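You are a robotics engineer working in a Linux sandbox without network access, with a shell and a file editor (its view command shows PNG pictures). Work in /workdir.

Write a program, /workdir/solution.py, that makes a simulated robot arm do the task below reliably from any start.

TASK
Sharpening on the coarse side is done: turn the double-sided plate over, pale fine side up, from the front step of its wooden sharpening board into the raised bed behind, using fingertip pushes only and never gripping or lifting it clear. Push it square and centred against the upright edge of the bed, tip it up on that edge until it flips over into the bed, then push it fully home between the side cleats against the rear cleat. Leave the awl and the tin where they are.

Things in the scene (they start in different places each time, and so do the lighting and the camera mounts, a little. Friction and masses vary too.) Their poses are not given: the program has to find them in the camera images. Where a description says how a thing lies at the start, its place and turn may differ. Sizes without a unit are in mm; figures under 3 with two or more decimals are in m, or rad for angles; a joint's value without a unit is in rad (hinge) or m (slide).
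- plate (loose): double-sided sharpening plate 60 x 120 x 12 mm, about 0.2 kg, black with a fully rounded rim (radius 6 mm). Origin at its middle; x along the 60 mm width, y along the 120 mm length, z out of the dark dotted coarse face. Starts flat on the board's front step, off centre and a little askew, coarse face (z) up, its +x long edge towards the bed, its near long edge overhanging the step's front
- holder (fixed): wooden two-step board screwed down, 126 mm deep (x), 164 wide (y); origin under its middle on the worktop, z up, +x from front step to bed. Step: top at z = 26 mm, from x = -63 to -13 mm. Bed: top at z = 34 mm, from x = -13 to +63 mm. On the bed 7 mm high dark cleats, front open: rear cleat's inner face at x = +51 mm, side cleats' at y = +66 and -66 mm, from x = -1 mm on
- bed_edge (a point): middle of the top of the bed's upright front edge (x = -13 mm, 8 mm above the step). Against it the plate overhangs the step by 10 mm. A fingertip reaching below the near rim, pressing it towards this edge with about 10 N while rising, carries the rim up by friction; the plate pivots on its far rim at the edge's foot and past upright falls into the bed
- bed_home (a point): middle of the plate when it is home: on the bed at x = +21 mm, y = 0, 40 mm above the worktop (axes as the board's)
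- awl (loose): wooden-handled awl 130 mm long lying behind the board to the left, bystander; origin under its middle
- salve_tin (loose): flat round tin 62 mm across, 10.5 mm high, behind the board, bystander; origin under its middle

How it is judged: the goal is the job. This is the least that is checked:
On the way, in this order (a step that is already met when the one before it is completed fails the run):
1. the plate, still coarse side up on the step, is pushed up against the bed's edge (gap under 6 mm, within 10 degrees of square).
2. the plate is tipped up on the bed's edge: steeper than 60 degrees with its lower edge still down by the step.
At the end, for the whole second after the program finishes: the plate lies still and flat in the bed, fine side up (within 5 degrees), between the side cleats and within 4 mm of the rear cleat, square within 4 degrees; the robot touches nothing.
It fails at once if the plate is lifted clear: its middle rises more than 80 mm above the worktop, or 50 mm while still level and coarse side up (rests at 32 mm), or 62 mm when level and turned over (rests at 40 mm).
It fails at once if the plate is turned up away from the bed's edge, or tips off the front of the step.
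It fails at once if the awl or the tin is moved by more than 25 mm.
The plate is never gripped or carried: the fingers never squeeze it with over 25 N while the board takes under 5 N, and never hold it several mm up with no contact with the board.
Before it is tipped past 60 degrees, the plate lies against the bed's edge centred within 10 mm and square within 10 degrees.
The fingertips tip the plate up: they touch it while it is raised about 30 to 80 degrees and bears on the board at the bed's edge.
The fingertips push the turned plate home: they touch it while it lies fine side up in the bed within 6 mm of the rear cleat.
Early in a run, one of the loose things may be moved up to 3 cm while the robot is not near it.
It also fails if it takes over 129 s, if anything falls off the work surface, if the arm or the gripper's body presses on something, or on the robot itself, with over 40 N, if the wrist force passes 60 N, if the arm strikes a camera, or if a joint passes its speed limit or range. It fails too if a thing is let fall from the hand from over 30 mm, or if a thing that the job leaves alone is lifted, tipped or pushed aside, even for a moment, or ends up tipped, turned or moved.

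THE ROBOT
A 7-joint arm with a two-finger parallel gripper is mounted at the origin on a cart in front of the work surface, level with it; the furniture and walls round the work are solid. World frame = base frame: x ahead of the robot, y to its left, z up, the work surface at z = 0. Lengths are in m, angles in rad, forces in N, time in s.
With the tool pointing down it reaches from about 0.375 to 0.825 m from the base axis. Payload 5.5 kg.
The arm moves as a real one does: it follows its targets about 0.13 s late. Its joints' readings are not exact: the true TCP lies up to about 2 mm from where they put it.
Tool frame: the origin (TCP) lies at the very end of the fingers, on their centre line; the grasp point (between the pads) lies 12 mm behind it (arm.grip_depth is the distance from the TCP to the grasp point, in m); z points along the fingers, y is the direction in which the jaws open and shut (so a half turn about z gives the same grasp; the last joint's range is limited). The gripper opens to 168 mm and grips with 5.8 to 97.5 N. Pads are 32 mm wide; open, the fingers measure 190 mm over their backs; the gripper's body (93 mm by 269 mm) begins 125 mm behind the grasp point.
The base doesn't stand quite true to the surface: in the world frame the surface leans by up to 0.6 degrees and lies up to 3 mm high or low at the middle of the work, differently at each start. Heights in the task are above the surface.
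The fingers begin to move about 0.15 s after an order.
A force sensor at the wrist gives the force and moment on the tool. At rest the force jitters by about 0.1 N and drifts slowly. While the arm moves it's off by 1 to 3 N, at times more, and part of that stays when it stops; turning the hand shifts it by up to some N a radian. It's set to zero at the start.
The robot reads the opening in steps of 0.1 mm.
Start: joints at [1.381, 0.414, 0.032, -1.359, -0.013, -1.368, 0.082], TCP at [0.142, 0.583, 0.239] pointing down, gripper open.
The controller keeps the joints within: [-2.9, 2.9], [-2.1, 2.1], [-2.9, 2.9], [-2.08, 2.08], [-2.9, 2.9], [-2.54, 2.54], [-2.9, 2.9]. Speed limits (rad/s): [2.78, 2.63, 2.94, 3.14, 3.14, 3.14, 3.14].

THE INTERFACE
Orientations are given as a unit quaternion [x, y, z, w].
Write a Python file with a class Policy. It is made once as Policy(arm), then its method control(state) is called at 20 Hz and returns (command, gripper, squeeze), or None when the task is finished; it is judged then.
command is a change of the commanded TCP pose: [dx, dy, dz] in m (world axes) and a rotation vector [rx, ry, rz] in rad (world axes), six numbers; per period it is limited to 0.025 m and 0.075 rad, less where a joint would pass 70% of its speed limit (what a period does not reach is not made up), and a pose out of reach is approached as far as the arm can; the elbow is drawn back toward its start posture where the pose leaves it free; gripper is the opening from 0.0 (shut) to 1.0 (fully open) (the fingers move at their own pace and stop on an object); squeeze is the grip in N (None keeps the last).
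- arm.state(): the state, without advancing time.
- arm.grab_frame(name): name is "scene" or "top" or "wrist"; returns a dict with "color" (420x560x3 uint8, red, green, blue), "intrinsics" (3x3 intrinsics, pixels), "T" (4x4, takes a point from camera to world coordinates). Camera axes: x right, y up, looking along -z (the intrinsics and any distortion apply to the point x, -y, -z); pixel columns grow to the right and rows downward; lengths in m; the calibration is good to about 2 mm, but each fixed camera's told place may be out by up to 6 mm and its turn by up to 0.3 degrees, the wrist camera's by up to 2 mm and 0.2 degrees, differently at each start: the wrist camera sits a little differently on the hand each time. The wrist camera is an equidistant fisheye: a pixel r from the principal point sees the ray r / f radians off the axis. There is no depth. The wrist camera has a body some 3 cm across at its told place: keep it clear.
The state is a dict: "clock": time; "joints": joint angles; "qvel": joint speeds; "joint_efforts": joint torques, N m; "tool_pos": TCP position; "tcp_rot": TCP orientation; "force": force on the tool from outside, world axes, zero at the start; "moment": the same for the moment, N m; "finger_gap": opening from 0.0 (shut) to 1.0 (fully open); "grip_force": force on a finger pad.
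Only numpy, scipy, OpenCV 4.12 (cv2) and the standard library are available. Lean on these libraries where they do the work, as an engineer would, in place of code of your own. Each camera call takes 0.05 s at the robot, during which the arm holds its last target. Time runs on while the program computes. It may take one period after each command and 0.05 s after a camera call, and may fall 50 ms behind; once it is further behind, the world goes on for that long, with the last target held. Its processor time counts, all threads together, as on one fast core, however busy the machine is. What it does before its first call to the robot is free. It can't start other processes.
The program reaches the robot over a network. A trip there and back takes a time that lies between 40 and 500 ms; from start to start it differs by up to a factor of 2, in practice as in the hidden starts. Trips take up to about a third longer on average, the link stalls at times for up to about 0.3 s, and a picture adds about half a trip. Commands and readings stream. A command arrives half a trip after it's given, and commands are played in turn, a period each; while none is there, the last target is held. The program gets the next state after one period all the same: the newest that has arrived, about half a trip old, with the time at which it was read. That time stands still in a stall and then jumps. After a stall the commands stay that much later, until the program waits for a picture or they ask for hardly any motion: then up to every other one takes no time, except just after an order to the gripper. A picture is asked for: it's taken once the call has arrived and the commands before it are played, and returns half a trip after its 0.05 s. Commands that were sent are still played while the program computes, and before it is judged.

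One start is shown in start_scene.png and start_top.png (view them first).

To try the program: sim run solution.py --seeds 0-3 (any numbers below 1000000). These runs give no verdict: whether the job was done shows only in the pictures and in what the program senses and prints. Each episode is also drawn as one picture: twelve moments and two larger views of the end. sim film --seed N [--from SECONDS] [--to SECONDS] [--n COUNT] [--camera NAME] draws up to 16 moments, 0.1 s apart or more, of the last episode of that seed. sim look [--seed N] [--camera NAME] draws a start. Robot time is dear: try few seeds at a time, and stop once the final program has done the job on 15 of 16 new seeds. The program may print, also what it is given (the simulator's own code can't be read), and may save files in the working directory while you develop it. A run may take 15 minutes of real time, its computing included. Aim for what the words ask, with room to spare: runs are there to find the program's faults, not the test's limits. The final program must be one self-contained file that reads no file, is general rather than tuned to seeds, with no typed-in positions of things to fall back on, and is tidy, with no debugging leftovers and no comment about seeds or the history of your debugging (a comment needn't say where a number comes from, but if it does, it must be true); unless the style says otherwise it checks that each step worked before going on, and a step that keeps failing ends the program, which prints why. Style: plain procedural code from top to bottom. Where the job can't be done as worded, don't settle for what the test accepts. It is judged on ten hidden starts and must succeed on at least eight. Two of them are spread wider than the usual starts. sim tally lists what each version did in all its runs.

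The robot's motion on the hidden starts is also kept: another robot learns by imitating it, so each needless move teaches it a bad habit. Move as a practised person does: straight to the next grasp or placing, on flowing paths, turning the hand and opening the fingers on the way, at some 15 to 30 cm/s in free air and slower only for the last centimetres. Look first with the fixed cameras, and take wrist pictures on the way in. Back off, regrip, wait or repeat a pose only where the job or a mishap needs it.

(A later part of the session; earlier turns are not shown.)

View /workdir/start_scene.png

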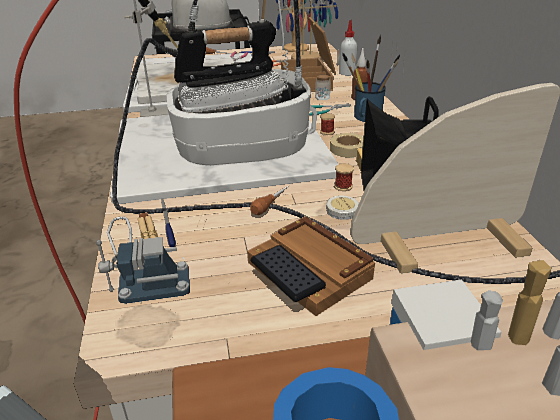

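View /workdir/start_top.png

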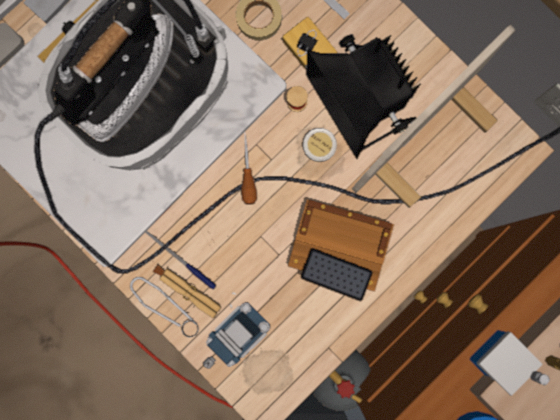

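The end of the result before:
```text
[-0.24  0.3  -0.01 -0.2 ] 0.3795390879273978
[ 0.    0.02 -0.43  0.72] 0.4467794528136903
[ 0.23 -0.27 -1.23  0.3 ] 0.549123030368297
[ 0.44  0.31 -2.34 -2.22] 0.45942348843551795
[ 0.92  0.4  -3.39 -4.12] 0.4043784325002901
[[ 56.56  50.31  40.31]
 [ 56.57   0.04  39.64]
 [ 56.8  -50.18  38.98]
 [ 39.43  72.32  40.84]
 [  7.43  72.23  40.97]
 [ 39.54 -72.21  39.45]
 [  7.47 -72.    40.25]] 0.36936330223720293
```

```bash
cd /workdir; cat > solution.py <<'E'
"""Turn a sharpening plate over into the bed of its board with fingertip pushes.

Lengths are in m. Unless said otherwise, places are in the board's frame: x from the step to
the bed, y to the left, z up from the worktop. The job itself is turn_plate(), at the bottom.
"""
from itertools import permutations
from types import SimpleNamespace

import cv2
import numpy as np
from scipy.ndimage import map_coordinates
from scipy.optimize import least_squares, minimize
from scipy.spatial.transform import Rotation

# The board and the plate.
STEP_Z, BED_Z = 0.026, 0.034
STEP_FRONT_X, EDGE_X, REAR_CLEAT_X = -0.063, -0.013, 0.051
SCREWS = np.array([[57, 50, 42], [57, 0, 42], [57, -50, 42], [40, 72, 42], [8, 72, 42],
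                   [40, -72, 42], [8, -72, 42]]) / 1000     # brass screw heads on the cleats
HALF_WIDTH, HALF_LENGTH, RIM = 0.030, 0.060, 0.006
SWING = 2 * (HALF_WIDTH - RIM)      # from the far rim's axis to the near rim's

# The robot.
PERIOD = 0.05
FULL_GAP = 0.168
FINGER_HALF = 0.016                 # from the TCP to the side of the fingers that pushes
HAND_LENGTH = 0.444                 # from the wrist to the TCP
NEAREST_WRIST = 0.445               # nearer the base than this the elbow is at its stop
STIFFNESS = 7000.0                  # N/m, of the arm pressing forwards

# How the job is done.
STRADDLE_GAP, PUSH_GAP = 0.144, 0.064
LOOK_FROM = np.array([-0.055, 0.0, 0.105])
SIDE_PUSH_Z = STEP_Z + 0.0045
UNDER_RIM_Z = STEP_Z - 0.008
HOME_PUSH_Z = BED_Z + 0.0045
OVER_PLATE_Z = 0.052
FAST, BRISK, GENTLE, CREEP = 0.28, 0.15, 0.05, 0.005
TIP_FORCE = 10.0
TRIES = 3


class Failure(Exception):
    """A step that cannot be completed."""


# ---------------------------------------------------------------- seeing

def to_world(board, points):
    """Board-frame points in the world; board is (x, y, z, yaw)."""
    return board[:3] + np.asarray(points) @ Rotation.from_euler("z", board[3]).as_matrix().T


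def to_board(board, points):
    return Rotation.from_euler("z", -board[3]).apply(points - board[:3])


def project(frame, points):
    """Pixels at which world points appear."""
    ray = (points - frame["T"][:3, 3]) @ frame["T"][:3, :3] * [1, -1, -1]
    if frame["fisheye"]:
        off_axis = np.hypot(ray[..., :1], ray[..., 1:2]) + 1e-12
        plane = ray[..., :2] * np.arctan2(off_axis, ray[..., 2:]) / off_axis
    else:
        plane = ray[..., :2] / ray[..., 2:]
    return plane * np.diag(frame["intrinsics"])[:2] + frame["intrinsics"][:2, 2]


def take_picture(bot, name):
    return dict(bot.arm.grab_frame(name), fisheye=name == "wrist")


def plan_view(frame, board, low, high, z, cell):
    """The picture laid out on the level plane at z: rows along x, columns along y."""
    x, y = np.meshgrid(np.arange(low[0], high[0], cell), np.arange(low[1], high[1], cell),
                       indexing="ij")
    pixels = project(frame, to_world(board, np.dstack([x, y, np.full_like(x, z)])))
    return cv2.remap(frame["color"].astype(np.float32), pixels.astype(np.float32), None,
                     cv2.INTER_LINEAR)


def find_brass(frame, board, low, high, cell):
    """The most screw-like yellow spots between low and high, as world points."""
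    view = plan_view(frame, board, low, high, SCREWS[0, 2], cell)
    yellow = np.log(view + 10) @ np.float32([-1, 2, -1])
    spot = (cv2.GaussianBlur(yellow, (0, 0), 0.0024 / cell)
            - cv2.GaussianBlur(yellow, (0, 0), 0.0040 / cell))
    peaks = np.argwhere((spot == cv2.dilate(spot, np.ones((7, 7)))) & (spot > 0.03))
    peaks = peaks[np.all((peaks > 0) & (peaks < np.array(spot.shape) - 1), axis=1)]
    peaks = peaks[np.argsort(-spot[tuple(peaks.T)])[:40]]
    shift = np.zeros(peaks.shape)
    for axis, step in enumerate(np.eye(2, dtype=int)):
        before, top, after = (spot[tuple((peaks + k * step).T)] for k in (-1, 0, 1))
        shift[:, axis] = 0.5 * (before - after) / (before - 2 * top + after - 1e-9)
    places = low + cell * (peaks + shift)
    return to_world(board, np.c_[places, np.full(len(places), SCREWS[0, 2])])


def match_screws(spots):
    """Pair spots with the screw pattern: (screw indices, spot indices, yaw), or None."""
    found, model = spots[:, :2] @ [1, 1j], SCREWS[:, :2] @ [1, 1j]
    spans = found[None, :] - found[:, None]
    best, best_cost = None, np.inf
    for a, b in ((0, 2), (3, 5), (4, 6)):
        for i, j in np.argwhere(np.abs(np.abs(spans / (model[b] - model[a])) - 1) < 0.04):
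            turn = spans[i, j] / (model[b] - model[a])
            miss = np.abs((found[i] + turn * (model - model[a]))[:, None] - found)
            nearest = miss.min(axis=1)
            cost = np.minimum(nearest, 0.003).sum()
            hits = np.flatnonzero(nearest < 0.003)
            if len(hits) >= 5 and cost < best_cost:
                best, best_cost = (hits, miss.argmin(axis=1)[hits], np.angle(turn)), cost
    return best


def find_board(frame, near=None):
    """The board's (x, y, z, yaw) from its screws, or None.

    Without an earlier estimate the whole reach is searched and the board is taken to be at z = 0.
    """
    if near is None:
        spots = find_brass(frame, np.zeros(4), (0.33, -0.30), (0.83, 0.30), 0.0015)
    else:
        spots = find_brass(frame, near, (-0.025, -0.105), (0.090, 0.105), 0.001)
    match = match_screws(spots)
    if match is None:
        return None
    screws, seen = SCREWS[match[0]], spots[match[1]]
    pixels = project(frame, seen)
    guess = np.r_[(seen - to_world(np.r_[0, 0, 0, match[2]], screws)).mean(axis=0), match[2]]
    hold_height = 1e4 if near is None else 0.0

    def misfit(board):
        return np.r_[(project(frame, to_world(board, screws)) - pixels).ravel(),
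                     hold_height * board[2]]

    return least_squares(misfit, guess, loss="soft_l1").x


def plate_outline(pose, grow):
    """Points along the sides of a plate at (x, y, yaw), grown outwards by grow."""
    along, across = np.linspace(-0.052, 0.052, 36), np.linspace(-0.022, 0.022, 24)
    half = np.r_[HALF_WIDTH + grow + 1j * along, across + 1j * (HALF_LENGTH + grow)]
    points = np.r_[half, -half] * np.exp(1j * pose[2]) + pose[0] + 1j * pose[1]
    return np.c_[points.real, points.imag]


def find_plate(frame, board, rests_on):
    """The plate lying flat at height rests_on, from its black rim, or None."""
    low, high, cell = np.array([-0.125, -0.135]), np.array([0.075, 0.135]), 0.001
    view = plan_view(frame, board, low, high, rests_on + RIM, cell)
    warm = 2 * view[..., 0] - view[..., 2]      # wood stays high even in shadow
    black = cv2.GaussianBlur(np.clip((70 - warm) / 40, 0, 1), (0, 0), 1.2)

    def sample(image, points):
        return map_coordinates(image, ((points - low) / cell).T, order=1)

    def contrast(pose):
        return (sample(black, plate_outline(pose, -0.0018))
                - sample(black, plate_outline(pose, 0.0018))).mean()

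    coarse = cv2.resize(black, None, fx=0.5, fy=0.5, interpolation=cv2.INTER_AREA)
    guesses = []
    for yaw in np.radians(np.arange(-30, 31, 3)):
        kernel = np.zeros((73, 73), np.float32)
        for grow, weight in ((-0.003, 1), (0.003, -1)):
            cells = np.rint(plate_outline((0, 0, yaw), grow) / (2 * cell)).astype(int) + 36
            np.add.at(kernel, tuple(cells.T), weight)
        _, score, _, (col, row) = cv2.minMaxLoc(cv2.filter2D(coarse, -1, kernel))
        guesses.append((score, *(low + cell * (2 * np.array([row, col]) + 0.5)), yaw))
    guess = np.array(max(guesses)[1:])
    simplex = guess + np.r_[np.zeros((1, 3)), np.diag([0.001, 0.001, 0.02])]
    fit = minimize(lambda pose: -contrast(pose), guess, method="Nelder-Mead",
                   options=dict(initial_simplex=simplex, xatol=1e-4, fatol=1e-3))
    if -fit.fun < 0.45:
        return None
    blue = view[..., 2]
    face = np.median(sample(blue, plate_outline(fit.x, -0.016)))
    rim = np.median(sample(blue, plate_outline(fit.x, -0.003)))
    return SimpleNamespace(x=fit.x[0], y=fit.x[1], yaw=fit.x[2], fine_up=face > 4 * rim,
                           dbg=(-fit.fun, face, rim))


def look(bot, *levels):
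    """Take a wrist picture and return the plate, lying on the first of the levels that fits."""
    frame = take_picture(bot, "wrist")
    board = find_board(frame, bot.board)
    if board is None:
        raise Failure("the wrist camera cannot find the board")
    return board, find_plate(frame, board, levels[0])


# ---------------------------------------------------------------- moving

def hand_rotation(board, position):
    """Fingers down, jaws along the board's y, the wrist leaning out if the elbow needs it."""
    radius = np.hypot(*position[:2])
    lean = max(0.0, NEAREST_WRIST - radius) / HAND_LENGTH
    return Rotation.from_euler("xyz", [np.pi, lean, board[3]])


def step_to(bot, position, rotation=None):
    """One period's command towards a world position."""
    if rotation is None:
        rotation = hand_rotation(bot.board, position)
    command = np.r_[position - bot.position, (rotation * bot.rotation.inv()).as_rotvec()]
    bot.position, bot.rotation = position, rotation
    return command


def hold(bot, seconds):
    for _ in range(round(seconds / PERIOD)):
        yield np.zeros(6)


def plan_path(start, legs, blend):
    """World positions, one a period, along legs of (end, speed) with the corners rounded."""
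    corners = np.array([start] + [leg[0] for leg in legs])
    lengths = np.linalg.norm(np.diff(corners, axis=0), axis=1)
    times = np.r_[0, np.cumsum(lengths / [leg[1] for leg in legs])]
    window = np.hanning(round(blend / PERIOD) + 2)[1:-1]
    clock = PERIOD * np.arange(2 - len(window), np.ceil(times[-1] / PERIOD) + len(window))
    path = [np.convolve(np.interp(clock, times, corners[:, k]), window / window.sum(), "valid")
            for k in range(3)]
    return np.transpose(path), times


def glide(bot, *legs, blend=0.3):
    """Flow along legs of (end, speed) or (end, speed, finger gap to order as the leg begins)."""
    path, times = plan_path(bot.position,
                            [(to_world(bot.board, leg[0]), leg[1]) for leg in legs], blend)
    for i, position in enumerate(path):
        for leg, begins in zip(legs, times):
            if len(leg) > 2 and i * PERIOD >= begins:
                bot.gap = leg[2]
        yield step_to(bot, position)


def here(bot):
    """Where the TCP is commanded to be."""
    return to_board(bot.board, bot.position)


def felt(bot):
    """The force on the fingers, in the board's axes."""
    return Rotation.from_euler("z", -bot.board[3]).apply(bot.state["force"])


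def approach(bot):
    """Swing over the bench and come down above the step, turning the hand on the way."""
    goal = to_world(bot.board, LOOK_FROM)
    halfway = (bot.position + goal) / 2
    halfway[:2] *= max(1.0, NEAREST_WRIST / np.hypot(*halfway[:2]))
    halfway[2] = 0.20
    before = goal + 0.2 * (halfway - goal)
    before[2] = 0.16
    path, _ = plan_path(bot.position, [(halfway, FAST), (before, FAST), (goal, BRISK)], 0.8)
    first = bot.rotation
    turn = (hand_rotation(bot.board, goal) * first.inv()).as_rotvec()
    share = (1 - np.cos(np.linspace(0, np.pi, len(path)))) / 2
    for position, done in zip(path, share):
        yield step_to(bot, position, Rotation.from_rotvec(done * turn) * first)


def press_forwards(bot, free, force, limit_x):
    """Creep along x until the fingers feel force above the free reading; tell if they did."""
    while free - felt(bot)[0] < force:
        if here(bot)[0] > limit_x:
            return False
        yield step_to(bot, to_world(bot.board, here(bot) + [CREEP * PERIOD, 0, 0]))
    return True


# ---------------------------------------------------------------- the job

def centre_plate(bot, plate):
    side = np.sign(plate.y)
    x = plate.x + side * -HALF_LENGTH * np.sin(plate.yaw) * 0.5
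    touch = side * (HALF_LENGTH - STRADDLE_GAP / 2)
    y = plate.y + touch + side * 0.009
    yield from glide(bot, ((x, y, OVER_PLATE_Z), BRISK, STRADDLE_GAP),
                     ((x, y, SIDE_PUSH_Z), 0.08), ((x, touch, SIDE_PUSH_Z), GENTLE))
    return side


def turn_plate(bot):
    bot.board = find_board(take_picture(bot, "top"))
    if bot.board is None:
        raise Failure("no board")
    yield from approach(bot)
    bot.board, plate = look(bot, STEP_Z)
    legs = []
    if abs(plate.y) > 0.002:
        side = yield from centre_plate(bot, plate)
        _, plate = look(bot, STEP_Z)
        p = here(bot)
        legs = [((p[0], p[1] + side * 0.006, p[2] + 0.004), GENTLE), ((p[0] - 0.01, 0, OVER_PLATE_Z), BRISK)]
    front = plate.x - HALF_WIDTH - FINGER_HALF - 0.045 * abs(np.sin(plate.yaw))
    against = EDGE_X - 2 * HALF_WIDTH - FINGER_HALF
    yield from glide(bot, *legs, ((front - 0.009, 0, OVER_PLATE_Z - 0.004), 0.1, PUSH_GAP),
                     ((front - 0.009, 0, UNDER_RIM_Z), 0.1), ((against - 0.003, 0, UNDER_RIM_Z), GENTLE))
    yield from hold(bot, 0.1)
    _, plate = look(bot, STEP_Z)
    yield from hold(bot, 0.05)
    free = felt(bot)[0]
    ok = yield from press_forwards(bot, free, 3, against + 0.008)
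    yield from hold(bot, 1.0)
    start = here(bot)
    trim = 0
    for a in np.radians(np.r_[np.arange(0, 45, 1.2), np.arange(45, 90, 2)]):
        if a < np.radians(45):
            trim += 0.05 * (TIP_FORCE - (free - felt(bot)[0])) / STIFFNESS
        yield step_to(bot, to_world(bot.board, start + [SWING * (1 - np.cos(a)) + trim, 0, SWING * np.sin(a) + RIM * min(a, 0.8)]))
    p = here(bot)
    yield from glide(bot, ((-0.004 - FINGER_HALF, 0, p[2]), GENTLE), ((-0.055, 0, p[2]), 0.1))
    _, plate = look(bot, BED_Z)
    front = plate.x - HALF_WIDTH - FINGER_HALF - 0.045 * abs(np.sin(plate.yaw))
    home = REAR_CLEAT_X - 2 * HALF_WIDTH - FINGER_HALF
    yield from glide(bot, ((front - 0.009, 0, OVER_PLATE_Z), 0.1), ((front - 0.009, 0, HOME_PUSH_Z), 0.08),
                     ((home - 0.003, 0, HOME_PUSH_Z), GENTLE))
    ok = yield from press_forwards(bot, free, 3, home + 0.008)
    yield from glide(bot, ((home - 0.010, 0, HOME_PUSH_Z + 0.003), GENTLE), (LOOK_FROM, BRISK))
    _, plate = look(bot, BED_Z)


class Policy:
    def __init__(self, arm):
        state = arm.state()
        self.bot = SimpleNamespace(arm=arm, state=state, board=None, gap=FULL_GAP,
                                   position=np.array(state["tool_pos"]),
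                                   rotation=Rotation.from_quat(state["tcp_rot"]))
        self.job = turn_plate(self.bot)

    def control(self, state):
        self.bot.state = state
        try:
            return next(self.job), self.bot.gap / FULL_GAP, None
        except StopIteration:
            return None
        except Failure as reason:
            print("Stopped:", reason)
            return None
E
cat > tail.py <<'E'

import pickle as _pk, os as _os, traceback as _tb
_L=dict(log=[],pics=[])
_tp,_fp,_fb=take_picture,find_plate,find_board
def take_picture(bot,name):
    f=_tp(bot,name); _L['pics'].append((name,f,len(_L['log']),bot.board)); return f
def find_plate(*a):
    p=_fp(*a)
    print(len(_L['log']),'plate',p and (np.round([p.x*1e3,p.y*1e3,np.degrees(p.yaw)],1),p.fine_up,np.round(getattr(p,'dbg',0),2))); return p
def find_board(*a):
    b=_fb(*a); print(len(_L['log']),'board',None if b is None else np.round(b*[1e3,1e3,1e3,57.3],1)); return b
_P=Policy
class Policy(_P):
    def control(s,st):
        try: r=_P.control(s,st)
        except Exception: _tb.print_exc(); print(_tb.format_exc()); r=None
        _L['log'].append((st,s.bot.position.copy(),s.bot.board,s.bot.gap))
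        if r is None:
            k=len([f for f in _os.listdir('/workdir/d') if f.startswith('run')]); print('log',k)
            _pk.dump(_L,open(f'/workdir/d/run{k}.pkl','wb'))
        return r
E
cat > t1.py <<'E'
import pickle,time,numpy as np
from solution import *
np.set_printoptions(precision=2,suppress=True,linewidth=200)
U=[1e3,1e3,1e3,57.3]
for k in (0,1):
  fr=pickle.load(open(f'd/cap{k}.pkl','rb'))[1]
  for n in('top','scene'):
    t=time.process_time();b=find_board(dict(fr[n],fisheye=False));print(n,None if b is None else b*U,time.process_time()-t)
    if k==0 and n=='top':b0=b
log,pics=pickle.load(open('d/probe.pkl','rb'))
for n,f,s in pics:
  if n=='wrist':
    f=dict(f,fisheye=True);t=time.process_time();b=find_board(f,b0);t1=time.process_time()
    if b is not None: print(b*U,find_plate(f,b,STEP_Z),t1-t,time.process_time()-t1)
print(Rotation.from_quat(log[380][0]['tcp_rot']).as_euler('xyz',degrees=True))
E
python3 t1.py
```

```text
top [561.26 -56.53  -0.   -19.76] 0.029844361999999958
scene [560.85 -57.45   0.   -19.8 ] 0.022073572999999902
top [532.79  -7.04   0.     4.39] 0.02205982900000003
scene [536.61 -16.28  -0.     4.21] 0.021801868000000058
[554.74 -54.49   0.82 -19.83] namespace(x=np.float64(-0.05407992286039162), y=np.float64(0.02440799415560771), yaw=np.float64(-0.040278772715510794), fine_up=np.False_, dbg=(np.float64(0.7914016842842102), np.float32(25.179005), np.float32(11.829909))) 0.009310891000000154 0.17841038599999992
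[555.   -54.82   0.62 -19.77] namespace(x=np.float64(-0.05436417591909208), y=np.float64(0.024670198189622565), yaw=np.float64(-0.042137883229441925), fine_up=np.False_, dbg=(np.float64(0.7490900754928589), np.float32(25.942524), np.float32(12.52004))) 0.008660995999999921 0.177569329
[555.06 -55.     0.58 -19.79] namespace(x=np.float64(-0.054464523169425044), y=np.float64(0.024787184847883233), yaw=np.float64(-0.04410756009165781), fine_up=np.False_, dbg=(np.float64(0.7713153958320618), np.float32(27.322445), np.float32(13.486202))) 0.008651881000000028 0.17505341899999993
[555.04 -54.4   -1.37 -19.94] namespace(x=np.float64(-0.05418178572189352), y=np.float64(0.02459494658437837), yaw=np.float64(-0.040891498736750645), fine_up=np.False_, dbg=(np.float64(0.7369953393936157), np.float32(75.25607), np.float32(21.421959))) 0.009463661000000068 0.17707864399999984
[555.54 -54.25  -2.66 -20.05] namespace(x=np.float64(-0.0540618898708128), y=np.float64(0.02410576655956357), yaw=np.float64(-0.03975416157993403), fine_up=np.False_, dbg=(np.float64(0.611217737197876), np.float32(56.15303), np.float32(23.532822))) 0.009936449000000014 0.17317765799999996
[555.27 -54.79   1.19 -19.66] None 0.00946802999999985 0.17527720000000002
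[178.27   4.05 -20.58]
```

```bash
cd /workdir; python3 -m cProfile -s tottime t1.py | sed -n 11,28p; cat solution.py tail.py > dev.py; sim run dev.py --seeds 0
```

```text
[178.27   4.05 -20.58]
         763669 function calls (746724 primitive calls) in 1.953 seconds

   Ordered by: internal time

   ncalls  tottime  percall  cumtime  percall filename:lineno(function)
      126    0.920    0.007    0.920    0.007 {filter2D}
      252    0.069    0.000    0.071    0.000 solution.py:58(project)
    91/88    0.060    0.001    0.063    0.001 {built-in method _imp.create_dynamic}
      505    0.047    0.000    0.047    0.000 {built-in method marshal.loads}
     3352    0.043    0.000    0.059    0.000 _index_tricks_impl.py:344(__getitem__)
      263    0.037    0.000    0.039    0.000 solution.py:49(to_world)
     1001    0.029    0.000    0.029    0.000 {method 'read' of '_io.BufferedReader' objects}
     1030    0.019    0.000    0.102    0.000 solution.py:140(plate_outline)
     2060    0.019    0.000    0.029    0.000 function_base.py:26(linspace)
    91/74    0.019    0.000    0.064    0.001 {built-in method _imp.exec_dynamic}
        3    0.015    0.005    0.015    0.005 {built-in method _pickle.load}
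      241    0.013    0.000    0.013    0.000 {built-in method builtins.eval}
seed 0: ran (21.73 s, 0.39 s of it while the program computed)
  peaks (forces smoothed over 0.04 s; joint_speed as a share of its limit): {'wrist_N': 27.2, 'joint_speed': 0.22}
  printed:
    0 board [561.3 -56.5  -0.  -19.8]
    74 board [ 5.548e+02 -5.460e+01  5.000e-01 -1.980e+01]
    74 plate (array([-54.3,  24.6,  -2.4]), np.False_, array([ 0.82, 25.33, 12.42]))
    106 board [555.2 -54.9   0.6 -19.8]
    106 plate (array([-51.2,   1.2,  -0. ]), np.False_, array([ 0.79, 30.78, 15.43]))
    140 board [ 5.552e+02 -5.500e+01  3.000e-01 -1.980e+01]
    140 plate (array([-47.2,   0.8,   0. ]), np.False_, array([ 0.83, 30.2 , 14.33]))
    273 board [555.  -55.    0.7 -19.8]
    273 plate (array([-6.2, -0.2,  0. ]), np.True_, array([ 0.82, 83.16, 11.52]))
    350 board [554.9 -54.9   0.6 -19.8]
    350 plate (array([20.8, -0.8,  0. ]), np.True_, array([  0.8 , 214.92,  20.87]))
    log 0
seed 0 drawn, picture: /workdir/pics/film_4_0.png
1 run
```

View /workdir/pics/film_4_0.png

```bash
cd /workdir; cat > show.py <<'E'
import pickle,sys,numpy as np,cv2
from solution import *
np.set_printoptions(precision=1,suppress=True,linewidth=200,floatmode='fixed')
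L=pickle.load(open(f'd/run{sys.argv[1]}.pkl','rb'));a,b,c=map(int,sys.argv[2:5])
B=L['log'][-1][2]
for i,(st,p,_,g) in list(enumerate(L['log']))[a:b:c]:
    print(i,'%.2f'%st['clock'],to_board(B,p)*1e3,to_board(B,st['tool_pos'])*1e3,Rotation.from_euler('z',-B[3]).apply(st['force']),'%.0f %.2f'%(st['finger_gap']*168,st['joints'][3]))
I=[p[1]['color'][...,::-1] for p in L['pics']]
while len(I)%3: I.append(I[0]*0)
cv2.imwrite('d/m.png',np.vstack([np.hstack(I[i:i+3]) for i in range(0,len(I),3)]))
E
python3 show.py 0 66 400 2; sim film --seed 0 --from 11 --to 17 --n 16
```

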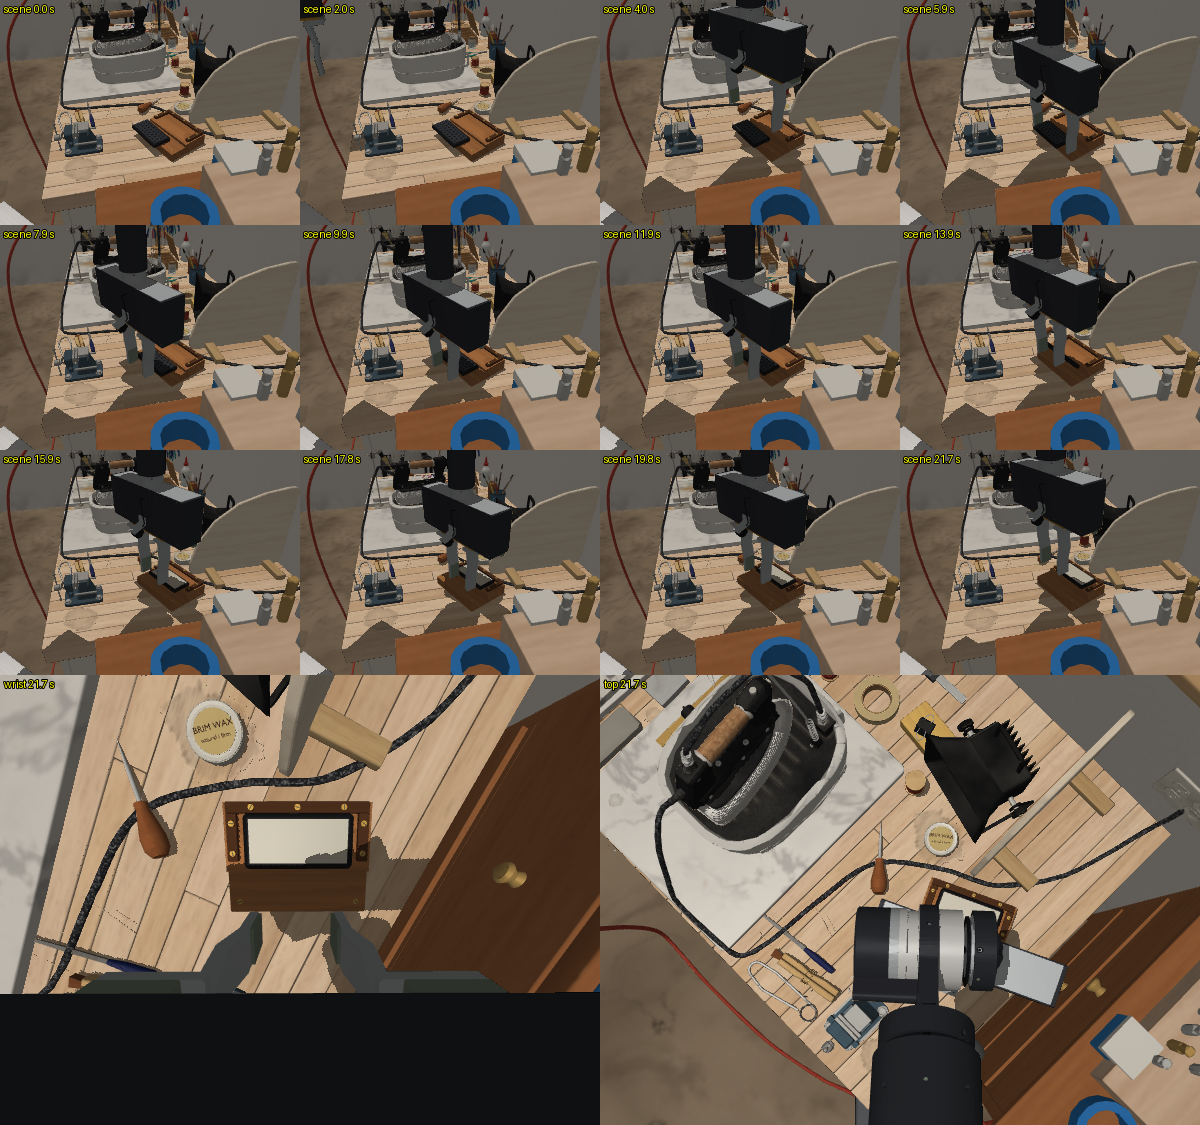

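```text
66 3.59 [-52.6   4.3 108.9] [-84.1  26.9 141.1] [ 2.5 -2.0  0.1] 168 -1.72
68 3.69 [-49.8   1.8 106.1] [-75.2  18.7 132.4] [ 3.1 -2.7  0.1] 168 -1.71
70 3.78 [-48.6   0.7 104.8] [-67.9  11.9 124.8] [ 3.1 -3.0  0.5] 168 -1.71
72 3.88 [-48.3   0.4 104.5] [-60.4   6.6 117.3] [ 3.7 -2.4 -0.4] 168 -1.70
74 3.99 [-48.3   0.5 104.2] [-54.2   3.3 110.7] [ 3.0 -1.7 -0.0] 168 -1.70
76 4.58 [-48.8   2.6  99.1] [-47.4   1.7 105.2] [ 2.8 -2.2 -0.1] 168 -1.70
78 4.68 [-49.8   7.4  87.2] [-47.9   1.5 105.1] [ 2.6 -2.7  0.3] 168 -1.70
80 4.78 [-51.1  13.0  73.3] [-48.1   1.3 105.1] [ 2.7 -1.7 -0.3] 168 -1.70
82 4.88 [-52.2  18.2  59.9] [-47.8   0.5 104.6] [ 3.0 -3.1  0.8] 167 -1.70
84 4.98 [-52.9  21.1  48.9] [-47.3   2.9 100.9] [ 3.6 -2.7  1.6] 151 -1.71
86 5.08 [-53.0  21.6  40.3] [-47.8   8.2  91.6] [ 3.2 -2.6  0.3] 145 -1.72
88 5.18 [-53.0  20.9  33.5] [-50.0  13.1  77.0] [ 3.3 -3.5 -0.6] 144 -1.74
90 5.28 [-53.0  17.6  30.7] [-52.2  17.3  61.8] [ 3.5 -2.3 -1.0] 144 -1.75
92 5.38 [-53.0  12.8  30.5] [-53.6  20.4  49.6] [ 2.5 -1.4 -0.7] 144 -1.77
94 5.47 [-53.0   7.8  30.5] [-53.6  21.5  41.5] [ 2.7 -2.1 -0.2] 144 -1.77
96 5.58 [-53.0   2.8  30.5] [-53.3  20.9  34.6] [ 2.7 -2.0 -0.1] 144 -1.78
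98 5.67 [-53.0  -2.2  30.5] [-53.7  18.8  31.4] [ 3.5 -1.6  0.6] 144 -1.79
100 5.78 [-53.0  -7.1  30.5] [-54.0  13.8  29.4] [ 3.1 -2.6 -0.0] 144 -1.79
102 5.88 [-53.0 -10.8  30.5] [-53.9   7.9  29.3] [ 3.0 -2.1  0.1] 144 -1.80
104 5.98 [-53.0 -11.9  30.5] [-53.4   3.0  30.1] [ 2.9 -1.4 -0.0] 144 -1.80
106 6.08 [-53.0 -11.9  30.6] [-53.0  -1.7  30.8] [ 2.8 -1.1 -0.7] 144 -1.81
108 6.67 [-53.0 -10.4  31.6] [-52.9 -11.6  31.1] [ 2.9 -2.3 -0.0] 144 -1.82
110 6.77 [-54.2  -6.8  35.6] [-52.9 -11.6  31.1] [ 2.9 -2.3  0.1] 144 -1.82
112 6.86 [-59.1  -2.8  44.0] [-52.9 -11.6  31.1] [ 2.6 -2.2  0.0] 144 -1.82
114 6.97 [-67.3  -0.5  50.2] [-53.0 -11.6  31.1] [ 2.6 -2.7 -0.1] 144 -1.82
116 7.06 [-77.0   0.0  50.7] [-52.6 -10.4  31.7] [ 2.8 -2.4 -0.2] 144 -1.82
118 7.17 [-87.0  -0.0  49.8] [-53.1  -8.9  34.7] [ 3.3 -2.3 -0.2] 144 -1.82
120 7.27 [-96.7   0.0  48.7] [-56.8  -5.0  42.1] [ 3.0 -2.4 -0.3] 144 -1.82
122 7.36 [-103.9    0.0   45.2] [-63.1   0.6  49.1] [ 4.0 -1.9  1.3] 132 -1.83
124 7.47 [-106.1    0.0   37.2] [-75.8   3.0  52.2] [ 2.6 -1.1  0.8] 110 -1.86
126 7.57 [-106.1   -0.0   27.5] [-87.4   1.5  51.1] [ 2.9 -2.1 -0.5] 88 -1.88
128 7.67 [-104.7    0.0   20.3] [-96.7   0.5  49.3] [ 1.9 -2.4 -0.6] 69 -1.91
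130 7.76 [-100.8    0.0   18.1] [-102.8    0.3   46.8] [ 1.7 -2.0  1.1] 65 -1.93
132 7.86 [-96.0   0.0  18.0] [-104.5   -0.0   41.9] [ 3.1 -2.7  1.8] 64 -1.94
134 7.97 [-92.8  -0.0  18.0] [-104.4   -0.0   32.6] [ 2.8 -2.3  0.6] 64 -1.95
136 8.07 [-92.0  -0.0  18.0] [-105.0   -0.3   23.1] [ 2.2 -1.5 -0.5] 64 -1.95
138 8.17 [-92.0  -0.0  18.0] [-105.4   -1.4   17.2] [ 0.7 -2.8 -1.1] 64 -1.95
140 8.26 [-92.0  -0.0  18.0] [-99.6  -1.2  16.8] [ 3.4 -2.5 -0.4] 64 -1.94
142 8.86 [-91.5  -0.0  18.0] [-91.9   0.0  18.6] [ 2.7 -2.4 -0.5] 64 -1.92
144 8.96 [-91.0  -0.0  18.0] [-91.7   0.1  18.7] [ 3.1 -2.3  0.1] 64 -1.92
146 9.05 [-90.5  -0.0  18.0] [-91.7   0.2  18.7] [ 2.9 -2.5 -0.1] 64 -1.92
148 9.16 [-90.0  -0.0  18.0] [-91.8   0.2  18.7] [ 2.8 -2.3  0.0] 64 -1.92
150 9.26 [-89.5  -0.0  18.0] [-91.5   0.4  18.6] [ 2.7 -2.5  0.1] 64 -1.92
152 9.36 [-89.0  -0.0  18.0] [-91.1   0.8  18.5] [ 2.8 -2.1 -0.0] 64 -1.92
154 9.45 [-88.5  -0.0  18.0] [-90.8   1.0  18.5] [ 2.8 -2.2 -0.0] 64 -1.92
156 9.56 [-88.0  -0.0  18.0] [-90.3   0.8  18.5] [ 2.3 -1.8  0.1] 64 -1.92
158 9.66 [-87.5  -0.0  18.0] [-89.8   0.6  18.5] [ 2.3 -2.4  0.2] 64 -1.92
160 9.76 [-87.0  -0.0  18.0] [-89.4   0.6  18.5] [ 2.2 -2.4  0.2] 64 -1.92
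162 9.86 [-86.5  -0.0  18.0] [-88.9   0.6  18.5] [ 1.8 -2.5 -0.1] 64 -1.92
164 9.96 [-86.0  -0.0  18.0] [-88.4   0.6  18.5] [ 2.1 -2.5  0.0] 64 -1.91
166 10.06 [-85.5  -0.0  18.0] [-87.9   0.7  18.5] [ 2.2 -2.0  0.2] 64 -1.91
168 10.16 [-85.0  -0.0  18.0] [-87.5   0.8  18.5] [ 2.0 -2.1  0.2] 64 -1.91
170 10.26 [-84.5  -0.0  18.0] [-86.9   0.7  18.5] [ 1.8 -2.2 -0.2] 64 -1.91
172 10.36 [-84.0  -0.0  18.0] [-86.6   0.5  18.4] [ 0.4 -1.8  0.8] 64 -1.91
174 10.46 [-84.0  -0.0  18.0] [-86.5   0.5  18.4] [-2.2 -1.0  3.0] 64 -1.91
176 10.56 [-84.0  -0.0  18.0] [-86.5   0.5  18.3] [-4.7 -0.5  5.1] 64 -1.91
178 10.65 [-84.0  -0.0  18.0] [-86.4   0.5  18.3] [-6.2 -0.1  6.9] 64 -1.91
180 10.75 [-84.0  -0.0  18.0] [-86.4   0.5  18.3] [-8.4  0.0  8.9] 64 -1.91
182 10.86 [-84.0  -0.0  18.0] [-86.4   0.4  18.2] [-9.0  0.3 10.8] 64 -1.91
184 10.96 [-84.0  -0.0  18.0] [-86.4   0.4  18.2] [-9.2  0.1 11.9] 64 -1.91
186 11.06 [-84.0  -0.0  18.0] [-86.4   0.4  18.2] [-9.3 -0.1 12.8] 64 -1.91
188 11.16 [-84.0  -0.0  18.0] [-86.3   0.4  18.1] [-10.3  -0.2  12.2] 64 -1.91
190 11.26 [-84.0  -0.0  18.0] [-86.3   0.4  18.1] [-10.9  -0.5  13.7] 64 -1.91
192 11.36 [-84.0  -0.0  18.0] [-86.3   0.4  18.1] [-10.2  -0.1  13.0] 64 -1.91
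194 11.45 [-84.0  -0.0  19.1] [-86.3   0.4  18.0] [-11.1  -0.3  13.8] 64 -1.91
196 11.55 [-84.0  -0.0  21.4] [-86.3   0.4  18.0] [-11.6  -0.1  15.5] 64 -1.91
198 11.65 [-83.9  -0.0  23.6] [-86.3   0.4  18.0] [-11.3  -0.0  15.6] 64 -1.91
200 11.76 [-83.7  -0.0  25.9] [-86.3   0.4  17.9] [-11.6  -0.4  13.8] 64 -1.91
202 11.86 [-83.4  -0.0  28.1] [-86.5   0.2  18.0] [-5.0  2.1  6.5] 64 -1.91
204 11.96 [-82.9  -0.0  30.3] [-86.6  -0.3  18.8] [-1.0 -1.0 -1.6] 64 -1.91
206 12.06 [-82.3  -0.0  32.5] [-86.5  -0.3  20.8] [-2.5 -1.7 -1.6] 64 -1.90
208 12.16 [-81.7  -0.0  34.7] [-86.3  -0.2  23.6] [-3.6 -3.1 -1.0] 64 -1.90
210 12.26 [-81.0  -0.0  36.9] [-86.0  -0.1  26.1] [-4.1 -3.0 -0.6] 64 -1.90
212 12.36 [-80.2  -0.0  39.0] [-85.6   0.1  28.4] [-4.1 -3.2 -0.5] 64 -1.90
214 12.46 [-79.4  -0.0  41.1] [-85.2   0.2  30.5] [-5.0 -3.3  0.1] 64 -1.89
216 12.56 [-78.4  -0.0  43.1] [-84.7   0.2  32.7] [-5.5 -1.8  0.4] 64 -1.89
218 12.66 [-77.4  -0.0  45.1] [-84.0   0.0  34.9] [-6.0 -0.8  1.4] 64 -1.89
220 12.76 [-76.4  -0.0  47.1] [-83.3  -0.1  37.1] [-7.2  0.1  2.0] 64 -1.88
222 12.86 [-75.3  -0.0  49.0] [-82.6  -0.3  39.2] [-7.6 -0.5  2.1] 64 -1.88
224 12.96 [-74.1  -0.0  50.9] [-81.8  -0.4  41.2] [-7.4 -1.1  3.1] 64 -1.88
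226 13.06 [-72.9  -0.0  52.7] [-80.8  -0.4  43.3] [-7.9 -1.1  3.3] 64 -1.87
228 13.16 [-71.6  -0.0  54.5] [-79.9  -0.5  45.2] [-8.1 -1.4  4.1] 64 -1.87
230 13.26 [-70.2  -0.0  56.2] [-78.8  -0.5  47.2] [-8.6 -1.5  4.5] 64 -1.87
232 13.35 [-68.7  -0.0  57.9] [-77.8  -0.6  48.9] [-8.6 -1.7  5.3] 64 -1.86
234 13.46 [-66.1  -0.0  60.1] [-76.5  -0.6  50.9] [-9.4 -1.7  6.3] 64 -1.86
236 13.55 [-63.5  -0.0  62.1] [-75.3  -0.6  52.6] [-9.6 -1.7  6.7] 64 -1.85
238 13.65 [-60.7  -0.0  63.9] [-74.0  -0.6  54.3] [-10.1  -2.2   7.7] 64 -1.85
240 13.76 [-57.7  -0.0  65.6] [-72.5  -0.6  56.1] [-10.0  -2.1   8.5] 64 -1.84
242 13.86 [-54.7  -0.0  67.0] [-70.4  -0.6  58.3] [-13.0  -2.4  12.1] 64 -1.84
244 13.96 [-51.6  -0.0  68.2] [-68.1  -0.6  60.6] [-15.7  -2.7  16.6] 64 -1.83
246 14.06 [-48.4  -0.0  69.2] [-65.3  -0.6  62.8] [-16.6  -2.2  20.0] 64 -1.82
248 14.16 [-45.1  -0.0  69.9] [-59.8  -0.2  65.4] [-0.0 -2.4  2.5] 64 -1.81
250 14.25 [-41.8  -0.0  70.4] [-54.5   0.4  67.9] [ 2.8 -2.6  0.0] 64 -1.80
252 14.35 [-38.4  -0.0  70.7] [-51.3   0.6  69.6] [ 2.6 -2.4  0.0] 64 -1.80
254 14.46 [-36.6  -0.0  70.8] [-48.3   0.5  70.2] [ 2.2 -2.3  0.6] 64 -1.79
256 14.56 [-34.8  -0.0  70.8] [-45.3   0.4  70.6] [ 2.5 -2.4  0.5] 64 -1.78
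258 14.66 [-30.5  -0.0  70.8] [-42.1   0.3  70.9] [ 2.1 -2.5  0.1] 64 -1.77
260 14.75 [-25.6  -0.0  70.8] [-39.1   0.3  71.2] [ 2.6 -2.5  0.4] 64 -1.76
262 14.86 [-23.7  -0.0  70.8] [-36.5   0.2  71.2] [ 2.8 -2.5 -0.2] 64 -1.76
264 14.95 [-29.2  -0.0  70.8] [-35.4   0.1  71.2] [ 2.0 -2.5 -0.3] 64 -1.76
266 15.06 [-39.0  -0.0  70.8] [-31.4   0.4  71.6] [ 2.1 -2.0  0.5] 64 -1.75
268 15.15 [-48.4  -0.0  70.8] [-26.6   0.6  71.7] [ 2.3 -2.0  0.0] 64 -1.74
270 15.26 [-53.9  -0.0  70.8] [-23.8   0.3  70.9] [ 2.4 -3.0 -1.2] 64 -1.73
272 15.36 [-55.0  -0.0  70.8] [-27.6  -0.9  70.0] [ 5.4 -2.8 -0.2] 64 -1.74
274 15.97 [-55.4  -0.0  69.5] [-54.3   1.5  72.6] [ 2.9 -2.1 -0.1] 64 -1.81
276 16.07 [-57.4  -0.0  63.4] [-54.2   1.4  72.6] [ 3.2 -2.2 -0.1] 64 -1.81
278 16.17 [-60.0   0.0  54.4] [-54.5   1.0  72.3] [ 2.9 -2.4  0.2] 64 -1.81
280 16.27 [-61.0   0.0  46.0] [-54.8   0.8  71.8] [ 3.1 -2.6  0.3] 64 -1.81
282 16.37 [-59.7  -0.0  40.3] [-54.9   0.5  70.3] [ 3.3 -2.7  0.8] 64 -1.81
284 16.40 [-55.7  -0.0  38.6] [-55.1   0.3  69.2] [ 2.7 -2.8  1.1] 64 -1.82
286 16.57 [-50.8  -0.0  38.5] [-58.7  -2.4  57.1] [ 2.5 -2.6  0.3] 64 -1.84
288 16.66 [-45.8  -0.0  38.5] [-61.3  -2.4  49.1] [ 2.2 -2.6 -0.5] 64 -1.85
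290 16.76 [-40.8  -0.0  38.5] [-61.4  -0.6  43.5] [ 2.1 -1.8 -0.1] 64 -1.85
292 16.87 [-35.8  -0.0  38.5] [-60.6  -0.6  39.0] [ 2.4 -2.3 -0.6] 64 -1.85
294 16.97 [-31.1  -0.0  38.5] [-56.1  -0.6  37.6] [ 2.0 -3.1 -0.4] 64 -1.84
296 17.07 [-28.5  -0.0  38.5] [-47.7   0.7  38.4] [ 2.8 -3.2  0.1] 64 -1.83
298 17.17 [-28.0  -0.0  38.5] [-42.7   1.2  38.8] [ 2.2 -2.3  0.1] 64 -1.81
300 17.27 [-27.5  -0.0  38.5] [-38.2   1.0  38.9] [ 2.2 -2.4 -0.2] 64 -1.80
302 17.36 [-27.0  -0.0  38.5] [-33.9   0.7  38.9] [ 2.1 -2.8 -0.5] 64 -1.79
304 17.46 [-26.5  -0.0  38.5] [-29.8   0.5  38.8] [ 2.5 -2.2 -0.1] 64 -1.78
306 17.57 [-26.0  -0.0  38.5] [-28.1   0.3  38.7] [ 2.1 -1.8 -0.3] 64 -1.78
308 17.67 [-25.5  -0.0  38.5] [-28.0   0.2  38.7] [ 2.0 -2.3  0.1] 64 -1.78
310 17.77 [-25.0  -0.0  38.5] [-27.7   0.3  38.8] [ 1.8 -2.5 -0.7] 64 -1.78
312 17.87 [-24.5  -0.0  38.5] [-27.0   0.4  39.0] [ 2.2 -2.2 -0.6] 64 -1.77
314 17.97 [-24.0  -0.0  38.5] [-26.2   0.5  39.2] [ 2.1 -2.2 -0.4] 64 -1.77
316 18.07 [-23.5  -0.0  38.5] [-25.6   0.4  39.4] [ 2.1 -1.9 -0.3] 64 -1.77
318 18.17 [-23.0  -0.0  38.5] [-25.2   0.4  39.3] [ 2.0 -1.9  0.2] 64 -1.77
320 18.27 [-22.5  -0.0  38.5] [-24.7   0.3  39.1] [ 1.9 -2.1  0.3] 64 -1.77
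322 18.37 [-22.0  -0.0  38.5] [-24.3   0.3  39.1] [ 1.9 -2.4  0.8] 64 -1.77
324 18.47 [-21.5  -0.0  38.5] [-23.8   0.3  39.0] [ 2.0 -2.3  0.4] 64 -1.77
326 18.57 [-21.0  -0.0  38.5] [-23.3   0.3  39.0] [ 1.8 -2.2  1.0] 64 -1.77
328 18.67 [-20.5  -0.0  38.5] [-22.8   0.3  39.0] [ 1.7 -2.4  0.6] 64 -1.77
330 18.77 [-20.4  -0.0  38.5] [-22.6   0.2  39.0] [-0.1 -2.3  2.1] 64 -1.77
332 18.87 [-22.2  -0.0  38.9] [-22.4   0.2  39.0] [-2.1 -2.1  4.1] 64 -1.77
334 18.97 [-26.4  -0.0  39.7] [-22.3   0.2  38.9] [-4.7 -2.0  6.3] 64 -1.76
336 19.07 [-31.3  -0.0  41.1] [-22.3   0.2  38.9] [-6.3 -2.1  8.1] 64 -1.76
338 19.17 [-36.0  -0.0  46.9] [-22.2   0.2  38.9] [-7.2 -1.7 10.0] 64 -1.76
340 19.27 [-40.6  -0.0  59.2] [-22.2   0.2  38.8] [-8.7 -2.4 11.1] 64 -1.76
342 19.37 [-45.1  -0.0  73.5] [-23.6  -0.5  38.6] [ 3.4 -2.3 -0.5] 64 -1.77
344 19.47 [-49.6  -0.0  87.8] [-28.2  -1.0  38.9] [ 2.8 -3.0 -0.7] 64 -1.78
346 19.57 [-53.4  -0.0  99.8] [-33.7   0.4  42.1] [ 2.3 -2.6 -1.4] 64 -1.79
348 19.67 [-54.9  -0.0 104.7] [-37.1   1.5  51.3] [ 2.5 -1.7 -2.1] 64 -1.80
350 19.77 [-55.0  -0.0 105.0] [-41.7   1.0  65.6] [ 3.3 -2.6  0.2] 64 -1.80
picture: /workdir/pics/part_0_0.png
```

View /workdir/pics/part_0_0.png

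```bash
cd /workdir; sim film --seed 0 --from 13.8 --to 15.3 --n 16 --camera wrist
```

View /workdir/d/m.png

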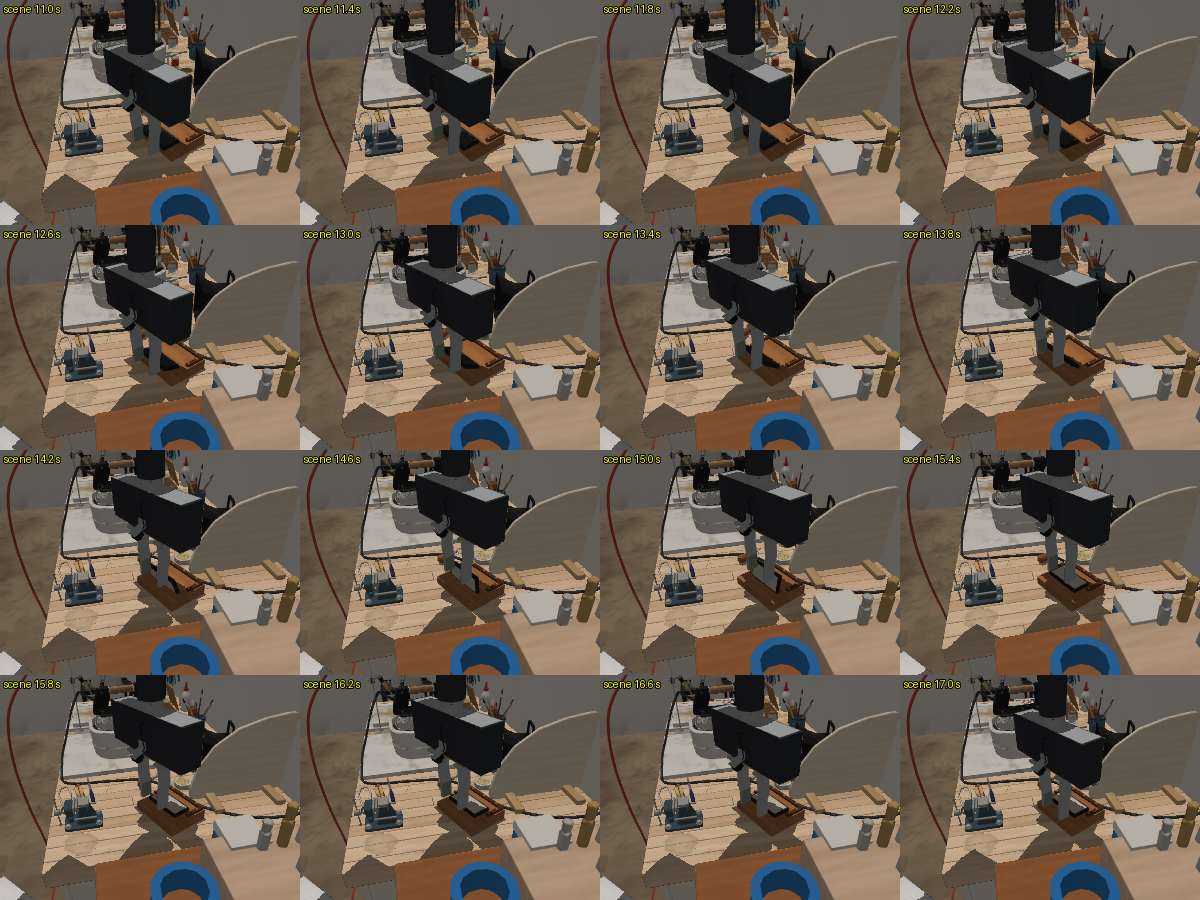

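```text
picture: /workdir/pics/part_1_0.png
```

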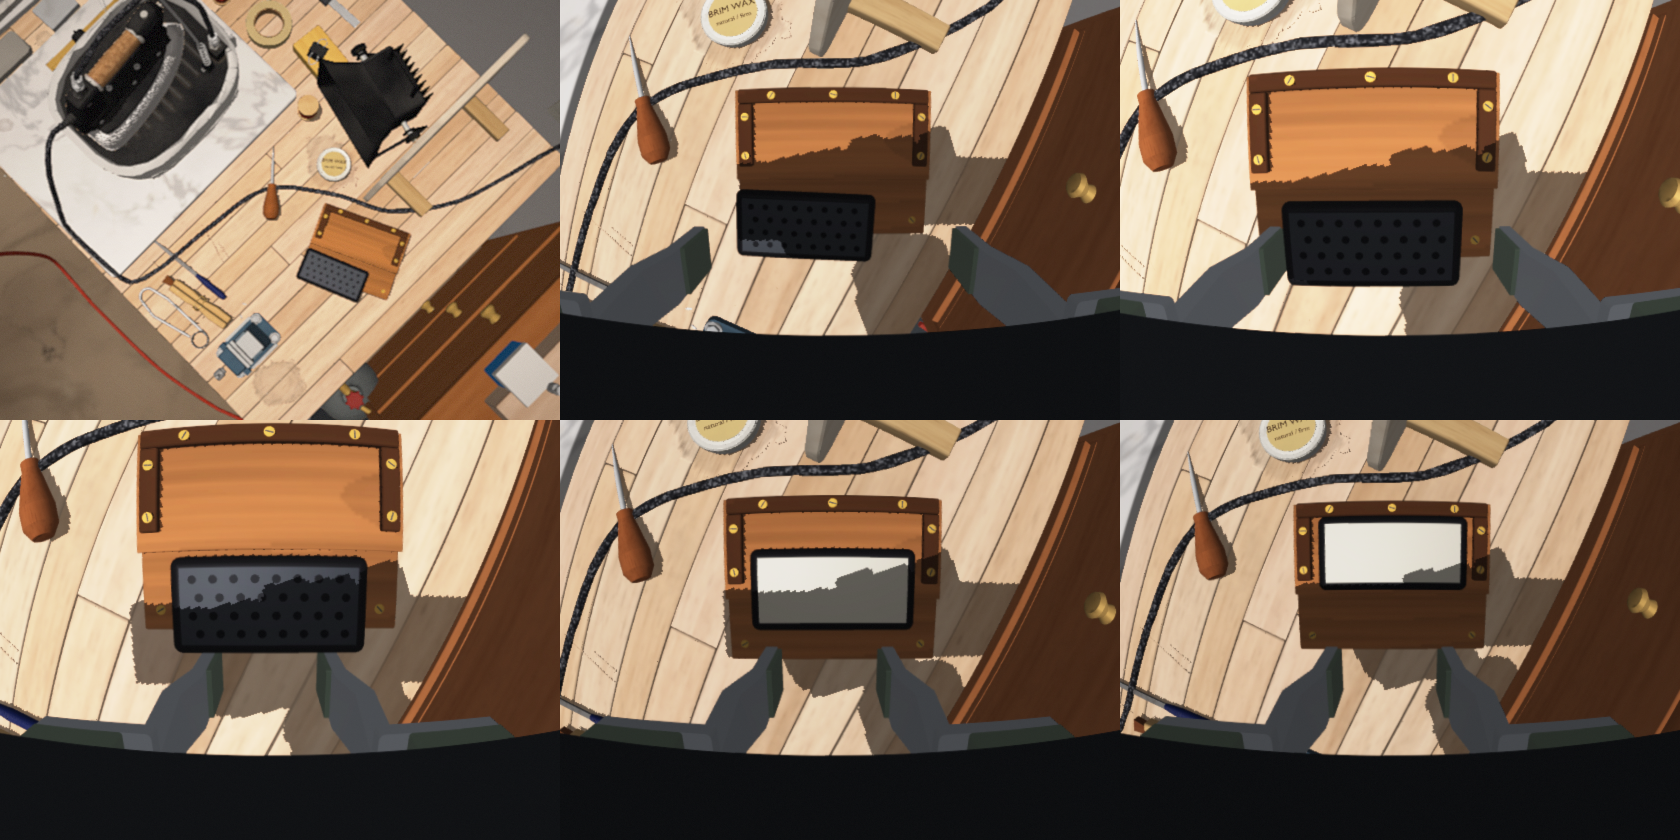

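View /workdir/pics/part_1_0.png

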